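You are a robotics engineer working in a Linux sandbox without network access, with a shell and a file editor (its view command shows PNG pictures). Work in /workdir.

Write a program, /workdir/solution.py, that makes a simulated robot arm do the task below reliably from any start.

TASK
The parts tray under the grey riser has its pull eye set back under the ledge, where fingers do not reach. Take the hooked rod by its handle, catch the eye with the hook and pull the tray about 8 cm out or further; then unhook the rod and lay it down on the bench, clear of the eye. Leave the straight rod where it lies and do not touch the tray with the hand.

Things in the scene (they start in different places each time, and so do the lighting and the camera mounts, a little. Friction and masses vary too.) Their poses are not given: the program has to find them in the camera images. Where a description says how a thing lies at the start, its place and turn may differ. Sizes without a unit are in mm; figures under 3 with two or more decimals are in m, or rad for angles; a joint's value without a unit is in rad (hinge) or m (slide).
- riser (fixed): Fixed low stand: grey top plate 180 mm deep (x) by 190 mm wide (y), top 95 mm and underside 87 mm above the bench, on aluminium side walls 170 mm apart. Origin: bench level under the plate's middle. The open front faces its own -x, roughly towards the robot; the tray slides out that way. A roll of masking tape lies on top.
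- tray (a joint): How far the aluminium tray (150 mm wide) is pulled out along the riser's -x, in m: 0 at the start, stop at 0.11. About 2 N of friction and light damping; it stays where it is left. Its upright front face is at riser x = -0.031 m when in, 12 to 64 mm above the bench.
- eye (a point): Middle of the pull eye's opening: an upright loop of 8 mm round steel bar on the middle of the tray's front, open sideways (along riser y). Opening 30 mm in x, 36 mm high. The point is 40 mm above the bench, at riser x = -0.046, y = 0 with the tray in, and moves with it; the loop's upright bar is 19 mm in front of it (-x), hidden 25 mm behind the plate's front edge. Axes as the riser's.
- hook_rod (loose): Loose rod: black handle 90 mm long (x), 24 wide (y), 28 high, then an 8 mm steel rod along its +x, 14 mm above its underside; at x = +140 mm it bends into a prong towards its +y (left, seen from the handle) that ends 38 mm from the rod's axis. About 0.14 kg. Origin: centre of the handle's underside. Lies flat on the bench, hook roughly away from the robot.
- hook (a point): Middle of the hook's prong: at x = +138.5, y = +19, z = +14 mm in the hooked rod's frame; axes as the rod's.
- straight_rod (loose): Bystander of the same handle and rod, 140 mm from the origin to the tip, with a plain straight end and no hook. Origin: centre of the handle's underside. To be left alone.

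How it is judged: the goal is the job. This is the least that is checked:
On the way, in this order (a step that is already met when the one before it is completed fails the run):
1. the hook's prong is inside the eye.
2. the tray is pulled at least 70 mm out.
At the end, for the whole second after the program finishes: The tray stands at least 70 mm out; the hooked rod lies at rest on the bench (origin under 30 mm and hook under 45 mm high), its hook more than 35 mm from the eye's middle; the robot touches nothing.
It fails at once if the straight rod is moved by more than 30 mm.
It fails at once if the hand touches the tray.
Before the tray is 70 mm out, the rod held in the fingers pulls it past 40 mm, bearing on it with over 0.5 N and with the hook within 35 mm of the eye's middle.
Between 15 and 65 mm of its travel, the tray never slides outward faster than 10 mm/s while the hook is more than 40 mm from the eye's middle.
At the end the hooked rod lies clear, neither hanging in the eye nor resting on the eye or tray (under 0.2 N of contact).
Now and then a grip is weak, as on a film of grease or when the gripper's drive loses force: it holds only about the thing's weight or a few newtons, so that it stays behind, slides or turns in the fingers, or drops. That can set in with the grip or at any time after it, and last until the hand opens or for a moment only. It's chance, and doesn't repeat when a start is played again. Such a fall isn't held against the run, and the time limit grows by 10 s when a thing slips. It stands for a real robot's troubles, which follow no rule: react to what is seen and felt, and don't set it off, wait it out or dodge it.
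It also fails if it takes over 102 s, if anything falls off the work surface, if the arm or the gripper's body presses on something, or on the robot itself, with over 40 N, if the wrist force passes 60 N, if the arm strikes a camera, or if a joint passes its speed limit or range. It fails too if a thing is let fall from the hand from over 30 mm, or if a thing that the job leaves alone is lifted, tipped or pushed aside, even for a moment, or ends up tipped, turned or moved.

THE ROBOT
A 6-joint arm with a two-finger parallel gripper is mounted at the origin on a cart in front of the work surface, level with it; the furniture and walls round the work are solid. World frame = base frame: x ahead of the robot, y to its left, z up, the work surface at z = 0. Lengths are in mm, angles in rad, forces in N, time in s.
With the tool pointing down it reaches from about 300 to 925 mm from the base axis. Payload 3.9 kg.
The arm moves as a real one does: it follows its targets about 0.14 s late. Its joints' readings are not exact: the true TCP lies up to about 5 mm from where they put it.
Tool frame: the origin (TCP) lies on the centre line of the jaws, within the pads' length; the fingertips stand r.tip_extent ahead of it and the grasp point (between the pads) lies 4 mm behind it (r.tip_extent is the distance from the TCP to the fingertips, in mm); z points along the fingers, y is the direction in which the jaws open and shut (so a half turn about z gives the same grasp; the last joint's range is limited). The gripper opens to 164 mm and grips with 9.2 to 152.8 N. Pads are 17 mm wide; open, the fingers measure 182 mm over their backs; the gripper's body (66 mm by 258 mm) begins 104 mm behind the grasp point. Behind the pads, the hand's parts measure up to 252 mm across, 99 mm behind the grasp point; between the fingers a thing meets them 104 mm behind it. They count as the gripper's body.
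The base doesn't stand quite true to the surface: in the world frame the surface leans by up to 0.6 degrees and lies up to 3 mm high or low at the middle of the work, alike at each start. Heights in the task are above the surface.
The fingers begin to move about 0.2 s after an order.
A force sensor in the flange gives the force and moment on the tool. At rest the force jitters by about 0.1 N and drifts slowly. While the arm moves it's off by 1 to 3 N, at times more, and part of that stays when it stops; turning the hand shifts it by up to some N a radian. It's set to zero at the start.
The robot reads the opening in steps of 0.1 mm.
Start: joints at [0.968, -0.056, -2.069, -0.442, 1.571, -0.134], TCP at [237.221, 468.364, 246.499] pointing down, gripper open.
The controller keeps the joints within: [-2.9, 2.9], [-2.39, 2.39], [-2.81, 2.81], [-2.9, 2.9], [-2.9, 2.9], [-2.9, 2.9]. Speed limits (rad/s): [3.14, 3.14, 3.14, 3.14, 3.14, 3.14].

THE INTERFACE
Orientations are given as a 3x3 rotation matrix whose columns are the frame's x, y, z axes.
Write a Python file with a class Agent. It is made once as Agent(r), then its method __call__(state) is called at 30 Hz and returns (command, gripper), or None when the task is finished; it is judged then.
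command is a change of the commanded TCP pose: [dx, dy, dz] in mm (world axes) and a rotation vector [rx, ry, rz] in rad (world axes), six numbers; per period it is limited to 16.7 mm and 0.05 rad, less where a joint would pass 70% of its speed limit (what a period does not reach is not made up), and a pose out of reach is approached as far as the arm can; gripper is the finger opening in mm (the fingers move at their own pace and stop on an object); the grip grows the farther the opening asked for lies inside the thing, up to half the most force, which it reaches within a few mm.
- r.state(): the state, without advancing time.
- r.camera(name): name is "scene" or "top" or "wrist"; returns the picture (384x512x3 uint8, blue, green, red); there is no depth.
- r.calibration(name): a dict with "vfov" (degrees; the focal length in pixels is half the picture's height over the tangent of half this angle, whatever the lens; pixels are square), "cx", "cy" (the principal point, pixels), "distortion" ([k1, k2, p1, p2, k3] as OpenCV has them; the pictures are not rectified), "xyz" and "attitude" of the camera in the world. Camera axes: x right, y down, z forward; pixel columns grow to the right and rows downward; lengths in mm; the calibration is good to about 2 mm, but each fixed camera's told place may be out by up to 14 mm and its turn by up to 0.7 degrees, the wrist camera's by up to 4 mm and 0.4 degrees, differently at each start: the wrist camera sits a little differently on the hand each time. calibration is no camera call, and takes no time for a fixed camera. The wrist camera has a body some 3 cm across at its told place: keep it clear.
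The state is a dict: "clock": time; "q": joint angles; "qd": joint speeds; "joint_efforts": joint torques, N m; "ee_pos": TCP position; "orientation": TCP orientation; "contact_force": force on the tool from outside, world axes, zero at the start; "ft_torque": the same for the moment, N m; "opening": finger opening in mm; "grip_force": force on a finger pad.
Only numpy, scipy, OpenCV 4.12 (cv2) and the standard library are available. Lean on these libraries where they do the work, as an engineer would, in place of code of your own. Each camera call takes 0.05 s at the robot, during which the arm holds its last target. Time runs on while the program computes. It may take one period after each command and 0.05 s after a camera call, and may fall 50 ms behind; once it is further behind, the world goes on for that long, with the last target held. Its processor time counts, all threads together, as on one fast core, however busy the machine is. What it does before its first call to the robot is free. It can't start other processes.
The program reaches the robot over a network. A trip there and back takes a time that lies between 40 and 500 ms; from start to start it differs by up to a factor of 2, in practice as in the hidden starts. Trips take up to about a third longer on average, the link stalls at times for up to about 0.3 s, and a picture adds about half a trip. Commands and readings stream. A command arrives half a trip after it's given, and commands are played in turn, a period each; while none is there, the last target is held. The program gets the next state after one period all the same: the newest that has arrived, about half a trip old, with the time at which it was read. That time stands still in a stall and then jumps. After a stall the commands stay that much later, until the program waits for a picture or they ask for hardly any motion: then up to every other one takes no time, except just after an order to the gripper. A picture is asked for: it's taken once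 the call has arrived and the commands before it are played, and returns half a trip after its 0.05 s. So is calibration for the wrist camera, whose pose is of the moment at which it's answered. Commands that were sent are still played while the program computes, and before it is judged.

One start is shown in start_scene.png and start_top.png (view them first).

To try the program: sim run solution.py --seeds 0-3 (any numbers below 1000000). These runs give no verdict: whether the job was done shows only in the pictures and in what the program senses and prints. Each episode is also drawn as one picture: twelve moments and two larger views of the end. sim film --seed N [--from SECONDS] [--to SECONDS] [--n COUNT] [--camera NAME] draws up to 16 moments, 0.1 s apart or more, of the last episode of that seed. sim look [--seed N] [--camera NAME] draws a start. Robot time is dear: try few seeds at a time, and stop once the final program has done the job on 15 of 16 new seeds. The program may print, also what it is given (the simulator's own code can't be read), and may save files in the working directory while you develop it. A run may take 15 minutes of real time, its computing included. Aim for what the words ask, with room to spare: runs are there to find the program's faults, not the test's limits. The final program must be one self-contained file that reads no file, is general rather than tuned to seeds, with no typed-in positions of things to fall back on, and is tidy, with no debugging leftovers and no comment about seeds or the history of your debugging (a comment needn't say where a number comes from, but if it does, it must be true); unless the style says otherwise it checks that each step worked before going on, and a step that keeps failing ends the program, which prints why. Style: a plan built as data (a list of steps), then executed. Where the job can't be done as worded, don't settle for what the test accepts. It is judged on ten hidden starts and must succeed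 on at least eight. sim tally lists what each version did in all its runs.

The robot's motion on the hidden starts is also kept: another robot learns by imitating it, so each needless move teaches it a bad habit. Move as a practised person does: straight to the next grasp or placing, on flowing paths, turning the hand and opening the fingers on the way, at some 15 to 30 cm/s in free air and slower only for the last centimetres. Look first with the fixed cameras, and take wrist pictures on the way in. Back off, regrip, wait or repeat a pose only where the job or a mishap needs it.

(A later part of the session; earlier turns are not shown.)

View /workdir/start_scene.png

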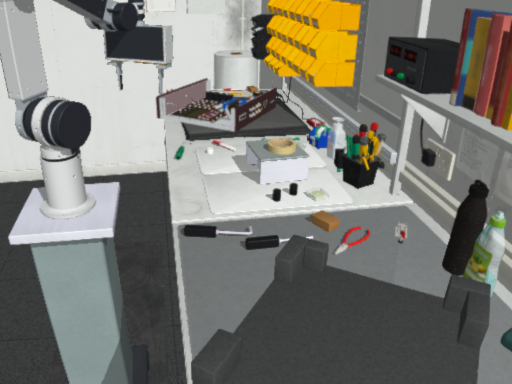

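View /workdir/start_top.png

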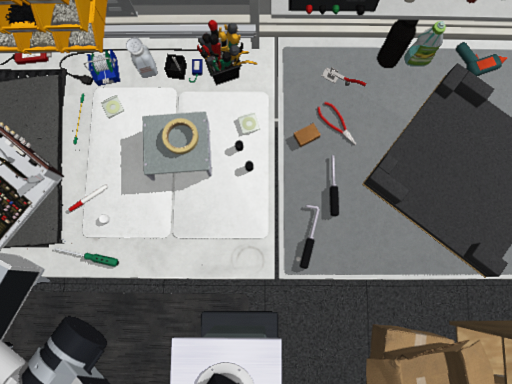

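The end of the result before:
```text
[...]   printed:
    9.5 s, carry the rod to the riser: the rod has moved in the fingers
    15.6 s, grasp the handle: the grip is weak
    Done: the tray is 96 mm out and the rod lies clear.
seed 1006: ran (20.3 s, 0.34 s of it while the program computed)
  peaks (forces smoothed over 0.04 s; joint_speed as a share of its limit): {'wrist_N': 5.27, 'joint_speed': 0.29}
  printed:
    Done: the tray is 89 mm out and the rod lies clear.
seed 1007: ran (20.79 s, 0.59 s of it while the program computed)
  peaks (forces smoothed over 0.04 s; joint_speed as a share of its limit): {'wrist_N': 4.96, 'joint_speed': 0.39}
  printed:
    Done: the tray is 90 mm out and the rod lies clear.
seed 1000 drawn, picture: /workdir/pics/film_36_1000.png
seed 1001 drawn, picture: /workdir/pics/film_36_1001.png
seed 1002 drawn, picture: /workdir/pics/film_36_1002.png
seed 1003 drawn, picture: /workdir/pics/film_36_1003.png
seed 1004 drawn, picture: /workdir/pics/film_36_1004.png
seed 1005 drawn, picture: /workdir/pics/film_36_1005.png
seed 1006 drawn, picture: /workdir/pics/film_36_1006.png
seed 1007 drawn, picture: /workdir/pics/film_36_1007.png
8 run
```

```bash
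cd /workdir; python3 -c "
import cv2,numpy as np
I=[cv2.resize(cv2.imread(f'pics/film_36_{s}.png')[675:],None,fx=.8,fy=.8,interpolation=cv2.INTER_AREA) for s in range(1000,1008)]
cv2.imwrite('m.png',np.vstack([np.hstack(I[k:k+2]) for k in range(0,8,2)]))"; sim film --seed 1005 --from 6.5 --to 18 --n 16 --camera wrist
```

View /workdir/m.png

```text
picture: /workdir/pics/part_0_1005.png
```

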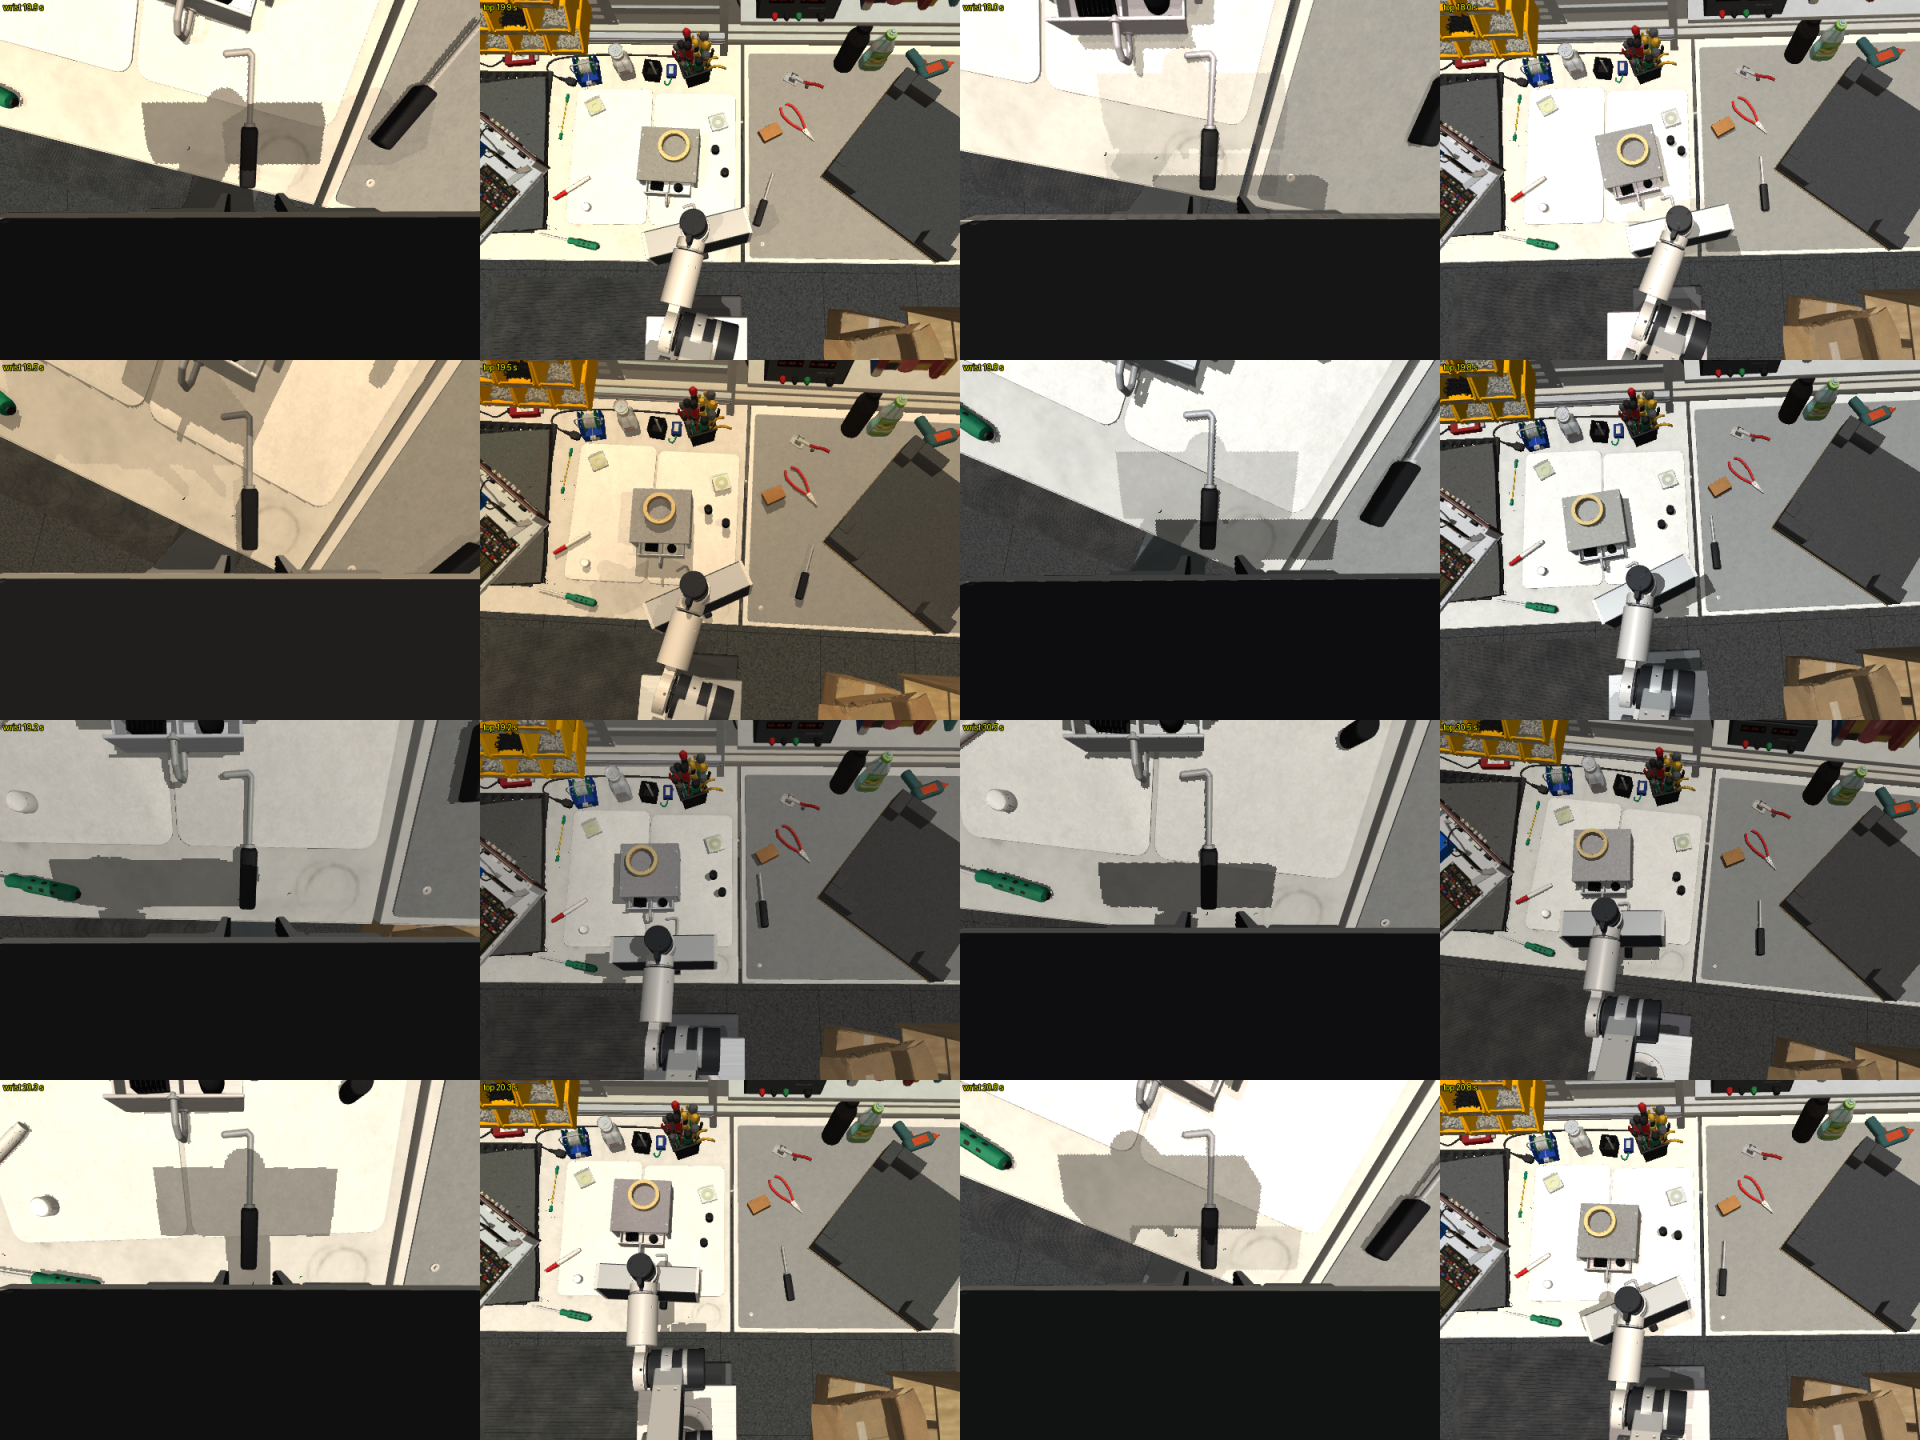

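View /workdir/pics/part_0_1005.png

```bash
cd /workdir; sim run solution.py --seeds 1008-1015 | grep -v drawn; python3 -c "
import cv2,numpy as np,glob
I=[cv2.resize(cv2.imread(glob.glob(f'pics/film_*_{s}.png')[0])[675:],None,fx=.8,fy=.8,interpolation=cv2.INTER_AREA) for s in range(1008,1016)]
cv2.imwrite('m.png',np.vstack([np.hstack(I[k:k+2]) for k in range(0,8,2)]))"
```

View /workdir/m.png

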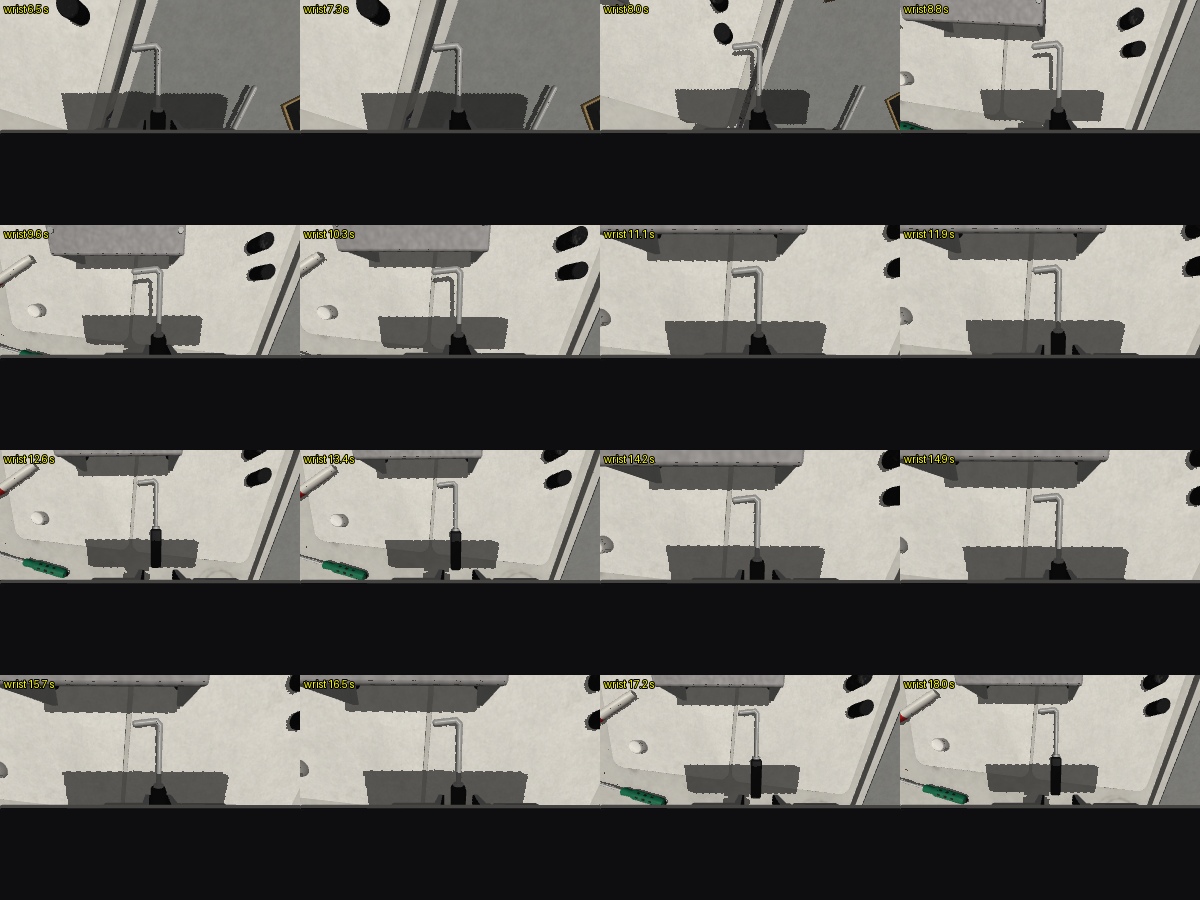

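```text
seed 1008: ran (17.93 s, 0.26 s of it while the program computed)
  peaks (forces smoothed over 0.04 s; joint_speed as a share of its limit): {'wrist_N': 4.07, 'joint_speed': 0.33}
  printed:
    Done: the tray is 92 mm out and the rod lies clear.
seed 1009: ran (19.56 s, 0.56 s of it while the program computed)
  peaks (forces smoothed over 0.04 s; joint_speed as a share of its limit): {'wrist_N': 4.39, 'joint_speed': 0.36}
  printed:
    Done: the tray is 96 mm out and the rod lies clear.
seed 1010: ran (20.61 s, 0.23 s of it while the program computed)
  peaks (forces smoothed over 0.04 s; joint_speed as a share of its limit): {'wrist_N': 5.05, 'joint_speed': 0.3}
  printed:
    Done: the tray is 91 mm out and the rod lies clear.
seed 1011: ran (19.5 s, 0.25 s of it while the program computed)
  peaks (forces smoothed over 0.04 s; joint_speed as a share of its limit): {'wrist_N': 5.57, 'joint_speed': 0.32}
  printed:
    Done: the tray is 92 mm out and the rod lies clear.
seed 1012: ran (19.65 s, 0.25 s of it while the program computed)
  peaks (forces smoothed over 0.04 s; joint_speed as a share of its limit): {'wrist_N': 5.07, 'joint_speed': 0.3}
  printed:
    Done: the tray is 92 mm out and the rod lies clear.
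seed 1013: ran (19.18 s, 0.23 s of it while the program computed)
  peaks (forces smoothed over 0.04 s; joint_speed as a share of its limit): {'wrist_N': 4.43, 'joint_speed': 0.36}
  printed:
    Done: the tray is 89 mm out and the rod lies clear.
seed 1014: ran (19.89 s, 0.47 s of it while the program computed)
  peaks (forces smoothed over 0.04 s; joint_speed as a share of its limit): {'wrist_N': 5.27, 'joint_speed': 0.32}
  printed:
    Done: the tray is 93 mm out and the rod lies clear.
seed 1015: ran (27.48 s, 0.47 s of it while the program computed)
  peaks (forces smoothed over 0.04 s; joint_speed as a share of its limit): {'wrist_N': 5.59, 'joint_speed': 0.4}
  printed:
    16.1 s, pull the tray: the rod has moved in the fingers
    Done: the tray is 91 mm out and the rod lies clear.
8 run
```

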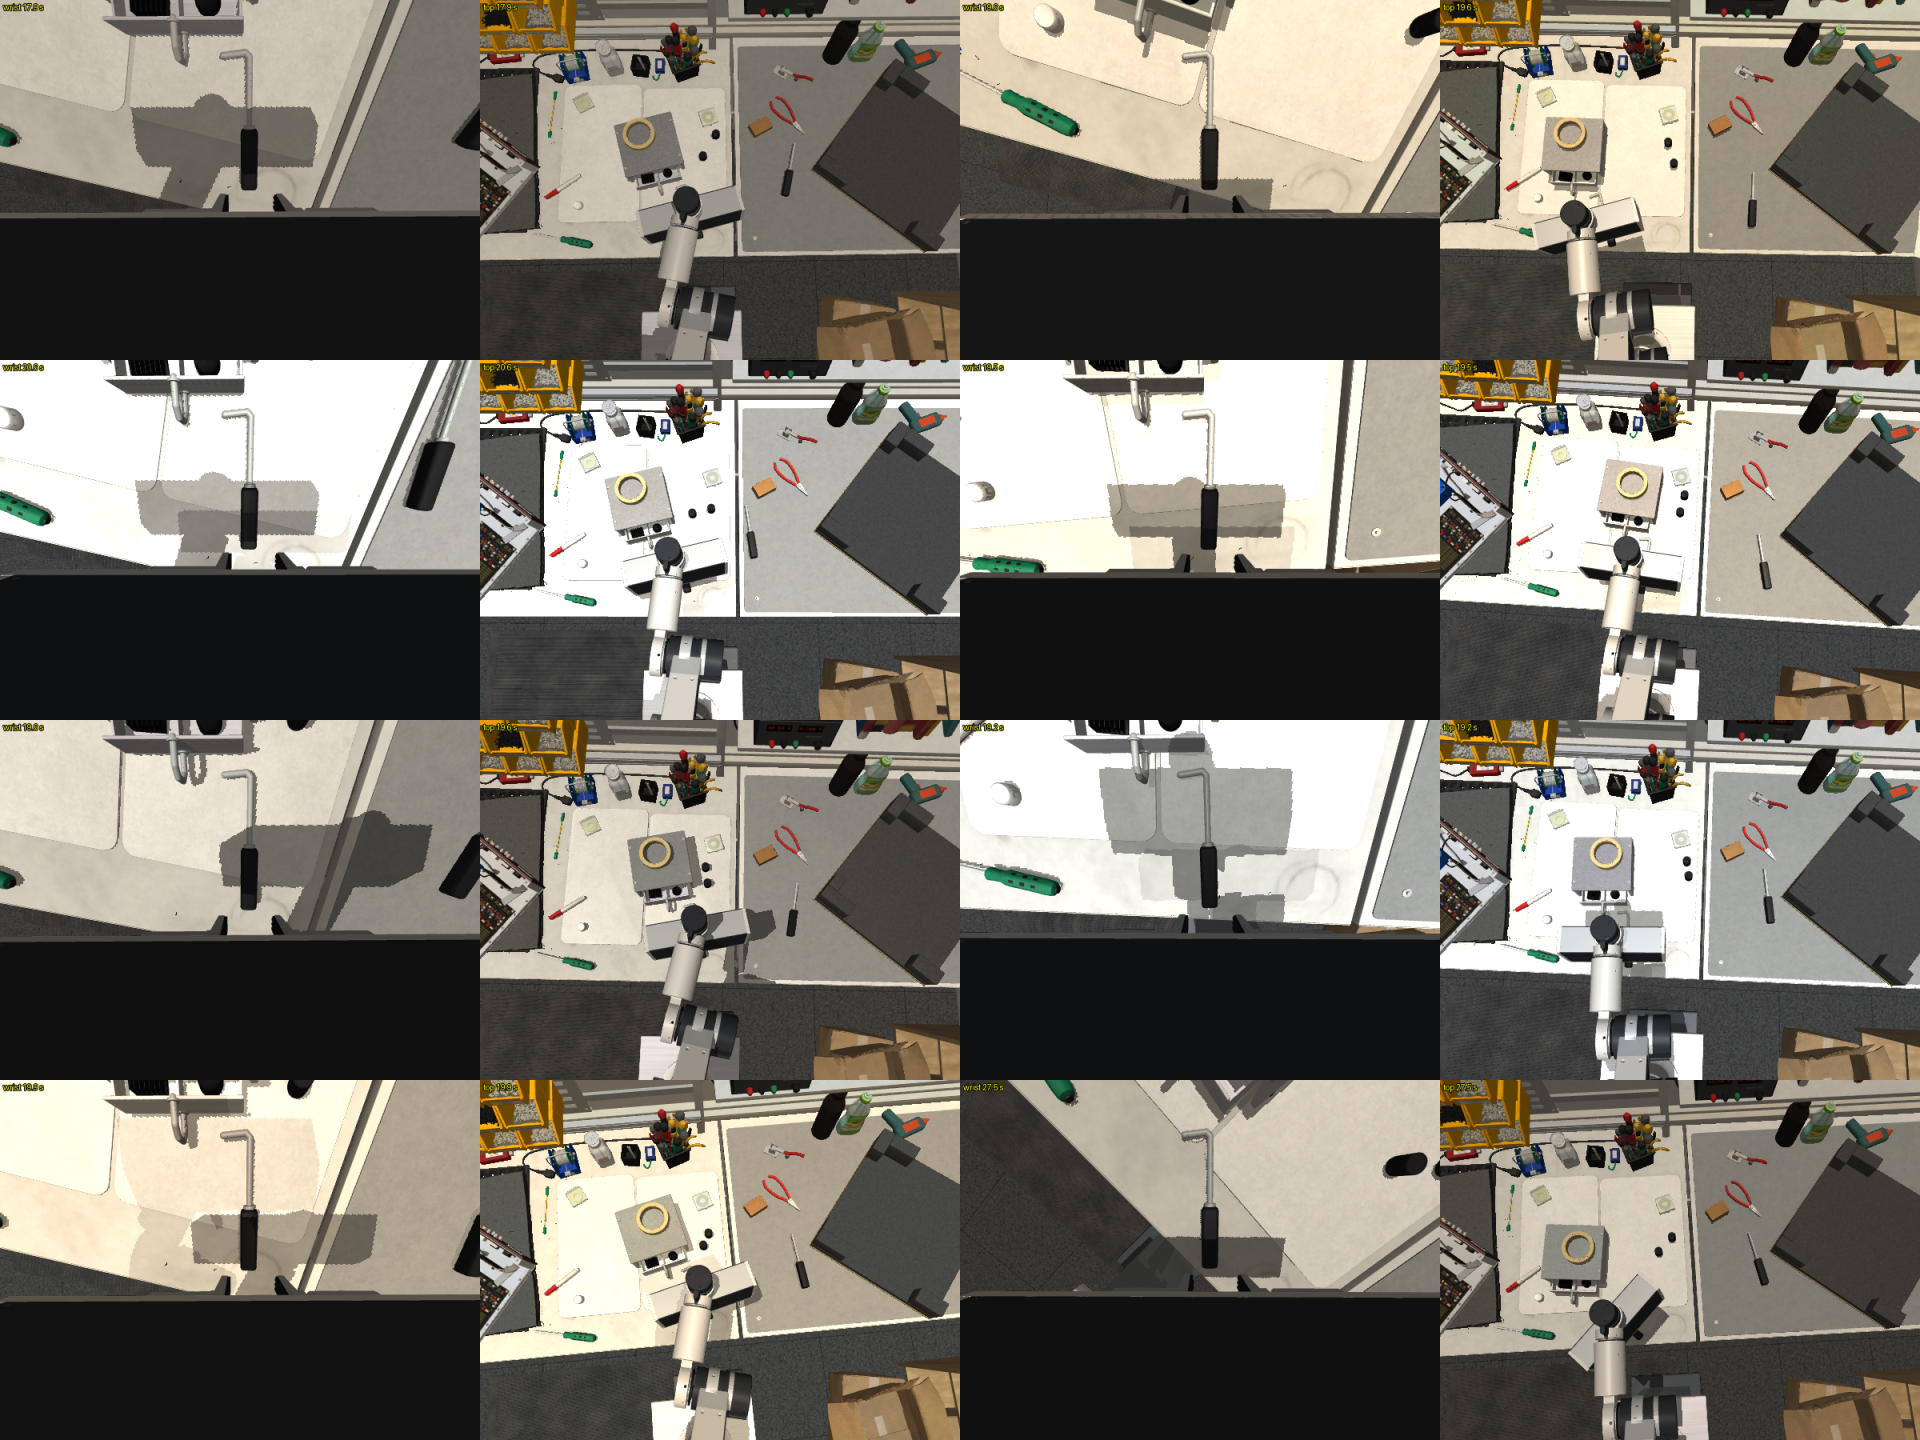

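```bash
cd /workdir; sim film --seed 1015 --from 12.5 --to 24 --n 16 --camera wrist; sim tally; grep -nE "open\(|pickle|seed" solution.py; cp $(ls -t pics/part_*1015.png | head -1) m.png; mkdir -p dev && mv probe*.py dev.py devtail.py x?.py t.py t2.py u.py v1.py vis.py show.py lg.py looks.txt d m2.png dev/
```

View /workdir/m.png

```text
picture: /workdir/pics/part_1_1015.png
versions 1-1: 2 runs
version 2, probe2.py: 2 runs, on seeds 0-1; peak wrist force 4 N, highest fall 0 mm, largest shift of a thing to be left alone 0 mm
version 3, dev.py: 3 runs, on seeds 2-4; peak wrist force 60 N, highest fall 0 mm, largest shift of a thing to be left alone 90 mm
version 4, dev.py: 4 runs, on seeds 5-8; peak wrist force 48 N, highest fall 1 mm, largest shift of a thing to be left alone 96 mm
version 5, dev.py: 4 runs, on seeds 9-12; peak wrist force 33 N, highest fall 0 mm, largest shift of a thing to be left alone 93 mm
version 6, dev.py: 1 runs, on seeds 13; peak wrist force 6 N, highest fall 49 mm, largest shift of a thing to be left alone 91 mm
version 7, dev.py: 1 runs, on seeds 14; peak wrist force 6 N, highest fall 14 mm, largest shift of a thing to be left alone 90 mm
version 8, dev.py: 1 runs, on seeds 15; peak wrist force 5 N, highest fall 20 mm, largest shift of a thing to be left alone 92 mm
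version 9, dev.py: 1 runs, on seeds 16; peak wrist force 5 N, highest fall 10 mm, largest shift of a thing to be left alone 99 mm
version 10, dev.py: 1 runs, on seeds 17; peak wrist force 5 N, highest fall 0 mm, largest shift of a thing to be left alone 98 mm
version 11, dev.py: 2 runs, on seeds 18-19; peak wrist force 5 N, highest fall 17 mm, largest shift of a thing to be left alone 91 mm
version 12, dev.py: 6 runs, on seeds 201,205,233-234,258,271; peak wrist force 36 N, highest fall 2 mm, largest shift of a thing to be left alone 92 mm
version 13, solution.py as it stands: 16 runs, on seeds 1000-1015; peak wrist force 9 N, highest fall 2 mm, largest shift of a thing to be left alone 93 mm
```

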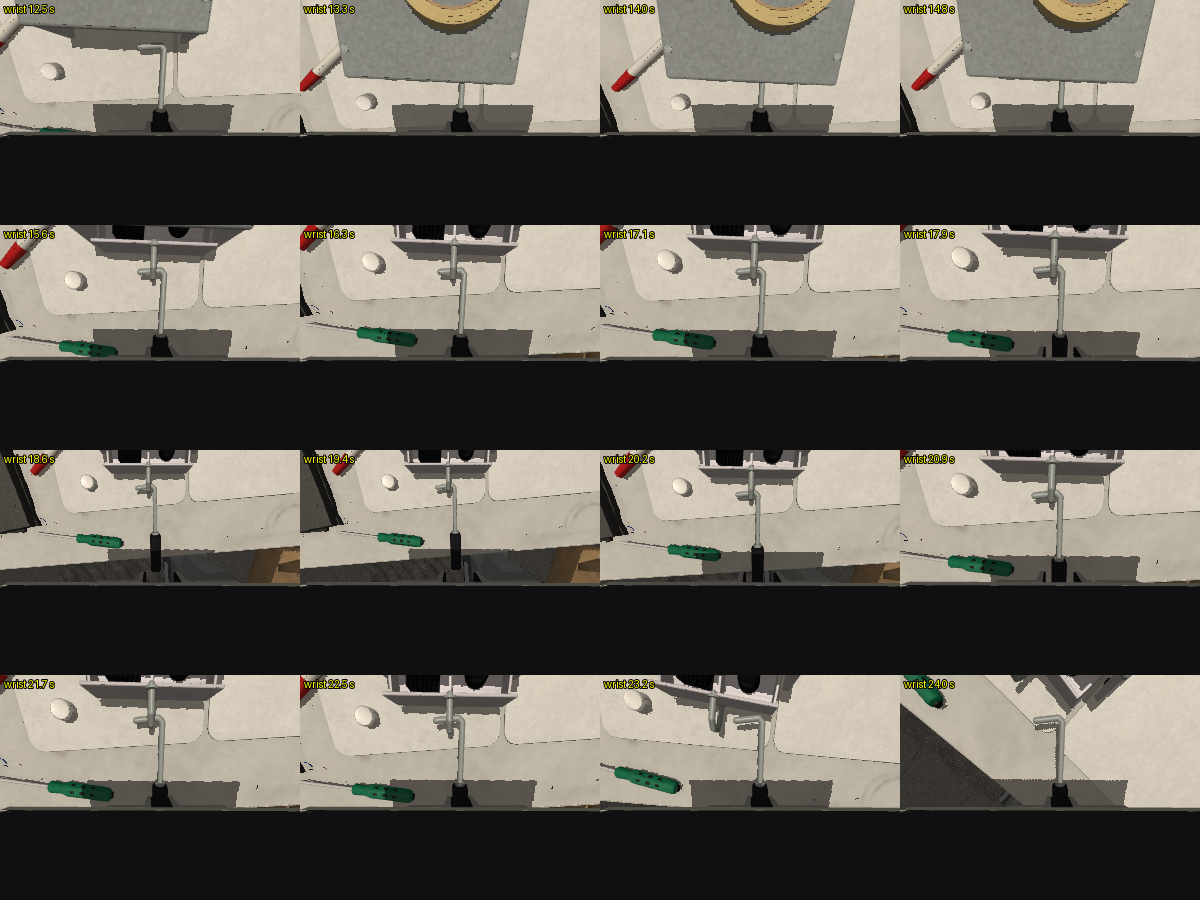

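```bash
cd /workdir; mkdir -p d; cat solution.py dev/x3.py dev/devtail.py > dev.py; sim run dev.py --seeds 1015 | cut -c1-160
for s in $(seq 1000 1015); do sim look --seed $s --camera top; done | sed 's/picture: //' > dev/l2.txt
python3 -c "
import cv2,numpy as np,glob
o=[]
for s,f in zip(range(1000,1016),open('dev/l2.txt').read().split()):
    a=cv2.imread(f); b=cv2.resize(cv2.imread(sorted(glob.glob(f'pics/film_*_{s}.png'))[0])[675:,600:],(512,384),interpolation=cv2.INTER_AREA)
    a,b=[cv2.equalizeHist(cv2.cvtColor(x,6)[60:290,60:400]) for x in (a,b)]
    o.append(cv2.resize(np.dstack([a,a,b]),None,fx=1.45,fy=1.45))
cv2.imwrite('m.png',np.vstack([np.hstack(o[k:k+4]) for k in range(0,16,4)]))"
```

View /workdir/m.png

```text
seed 1015: ran (35.06 s, 0.36 s of it while the program computed)
  peaks (forces smoothed over 0.04 s; joint_speed as a share of its limit): {'wrist_N': 5.86, 'joint_speed': 0.41}
  printed:
    0.2 > survey the bench
        find_rods (([ 443.47 -281.86    0.      0.26], 1, 0.97), ([ 524.94 -357.28    0.      0.2 ], 0, 0.00), ([ 558.36 -455.33    0.     -2.3 ], 0, 0.00), ([6
    0.2 > sight the rod
        find_rods (([ 458.25 -303.5     0.      0.23], 1, 1.29), ([ 542.24 -384.6     0.      0.2 ], 0, 0.00))
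        refine_height [ 458.92 -302.89    3.78    0.23]
    5.2 > grasp the handle
        hold ([-18.66  -0.74 -18.    -0.04], 139.19, 14.00) hook [119.74  -6.01] grip 76 23.491
    7.6 > carry the rod to the riser
        hold ([-12.09  -2.63 -18.    -0.01], 134.29, 14.00) hook [126.39  -4.52] grip 76 23.491
    10.9 s, carry the rod to the riser: the rod has moved in the fingers
    10.9 > let go of the rod
    12.8 > sight the rod
        find_rods (([378.31 196.14   0.    -0.05], 1, 1.34))
        refine_height [378.86 195.99  -3.34  -0.05]
    14.5 > grasp the handle
        hold ([-13.03  -2.48 -18.    -0.02], 133.68, 14.00) hook [125.43  -5.69] grip 76 23.491
    17.0 > carry the rod to the riser
        hold ([-12.    -1.74 -18.    -0.03], 132.27, 14.00) hook [126.44  -5.92] grip 76 23.491
        fit_riser (1.00, [628.71 235.7   -1.24  -0.09], 0.82)
    18.9 > hook the eye
        fit_riser (1.56, [627.34 237.06  -0.81  -0.08], 0.75)
        hold ([-12.81  -1.9  -18.    -0.03], None, 14.00) hook [125.62  -6.11] grip 76 23.491
    21.6 > pull the tray
        hold ([-19.32  -2.36 -18.    -0.02], 134.49, 14.00) hook [119.15  -5.36] grip 76 23.491
    23.7 s, pull the tray: the rod has moved in the fingers
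    23.7 > let go of the rod
    24.9 > sight the rod
        find_rods (([332.84 243.53  -0.81  -0.06], 1, 1.16))
        tray 93..121 best 0.63 at 106
    26.7 > grasp the handle
        hold ([-19.36  -1.86 -22.    -0.04], 143.14, 26.00) hook [119.06  -6.72] grip 76 23.491
    29.1 > unhook and lay the rod down
    31.8 > confirm the result
        find_rods (([375.47  64.46  -0.81   0.85], 1, 1.21), ([403.9   97.23  -0.81   0.84], 0, 0.00))
        tray 15..110 best 0.00 at 15
    Done: the tray is 98 mm out and the rod lies clear.
    min q3 -2.658 max fz 6.1 track [-0.04  0.36  0.08  0.  ]
seed 1015 drawn, picture: /workdir/pics/film_45_1015.png
1 run
```

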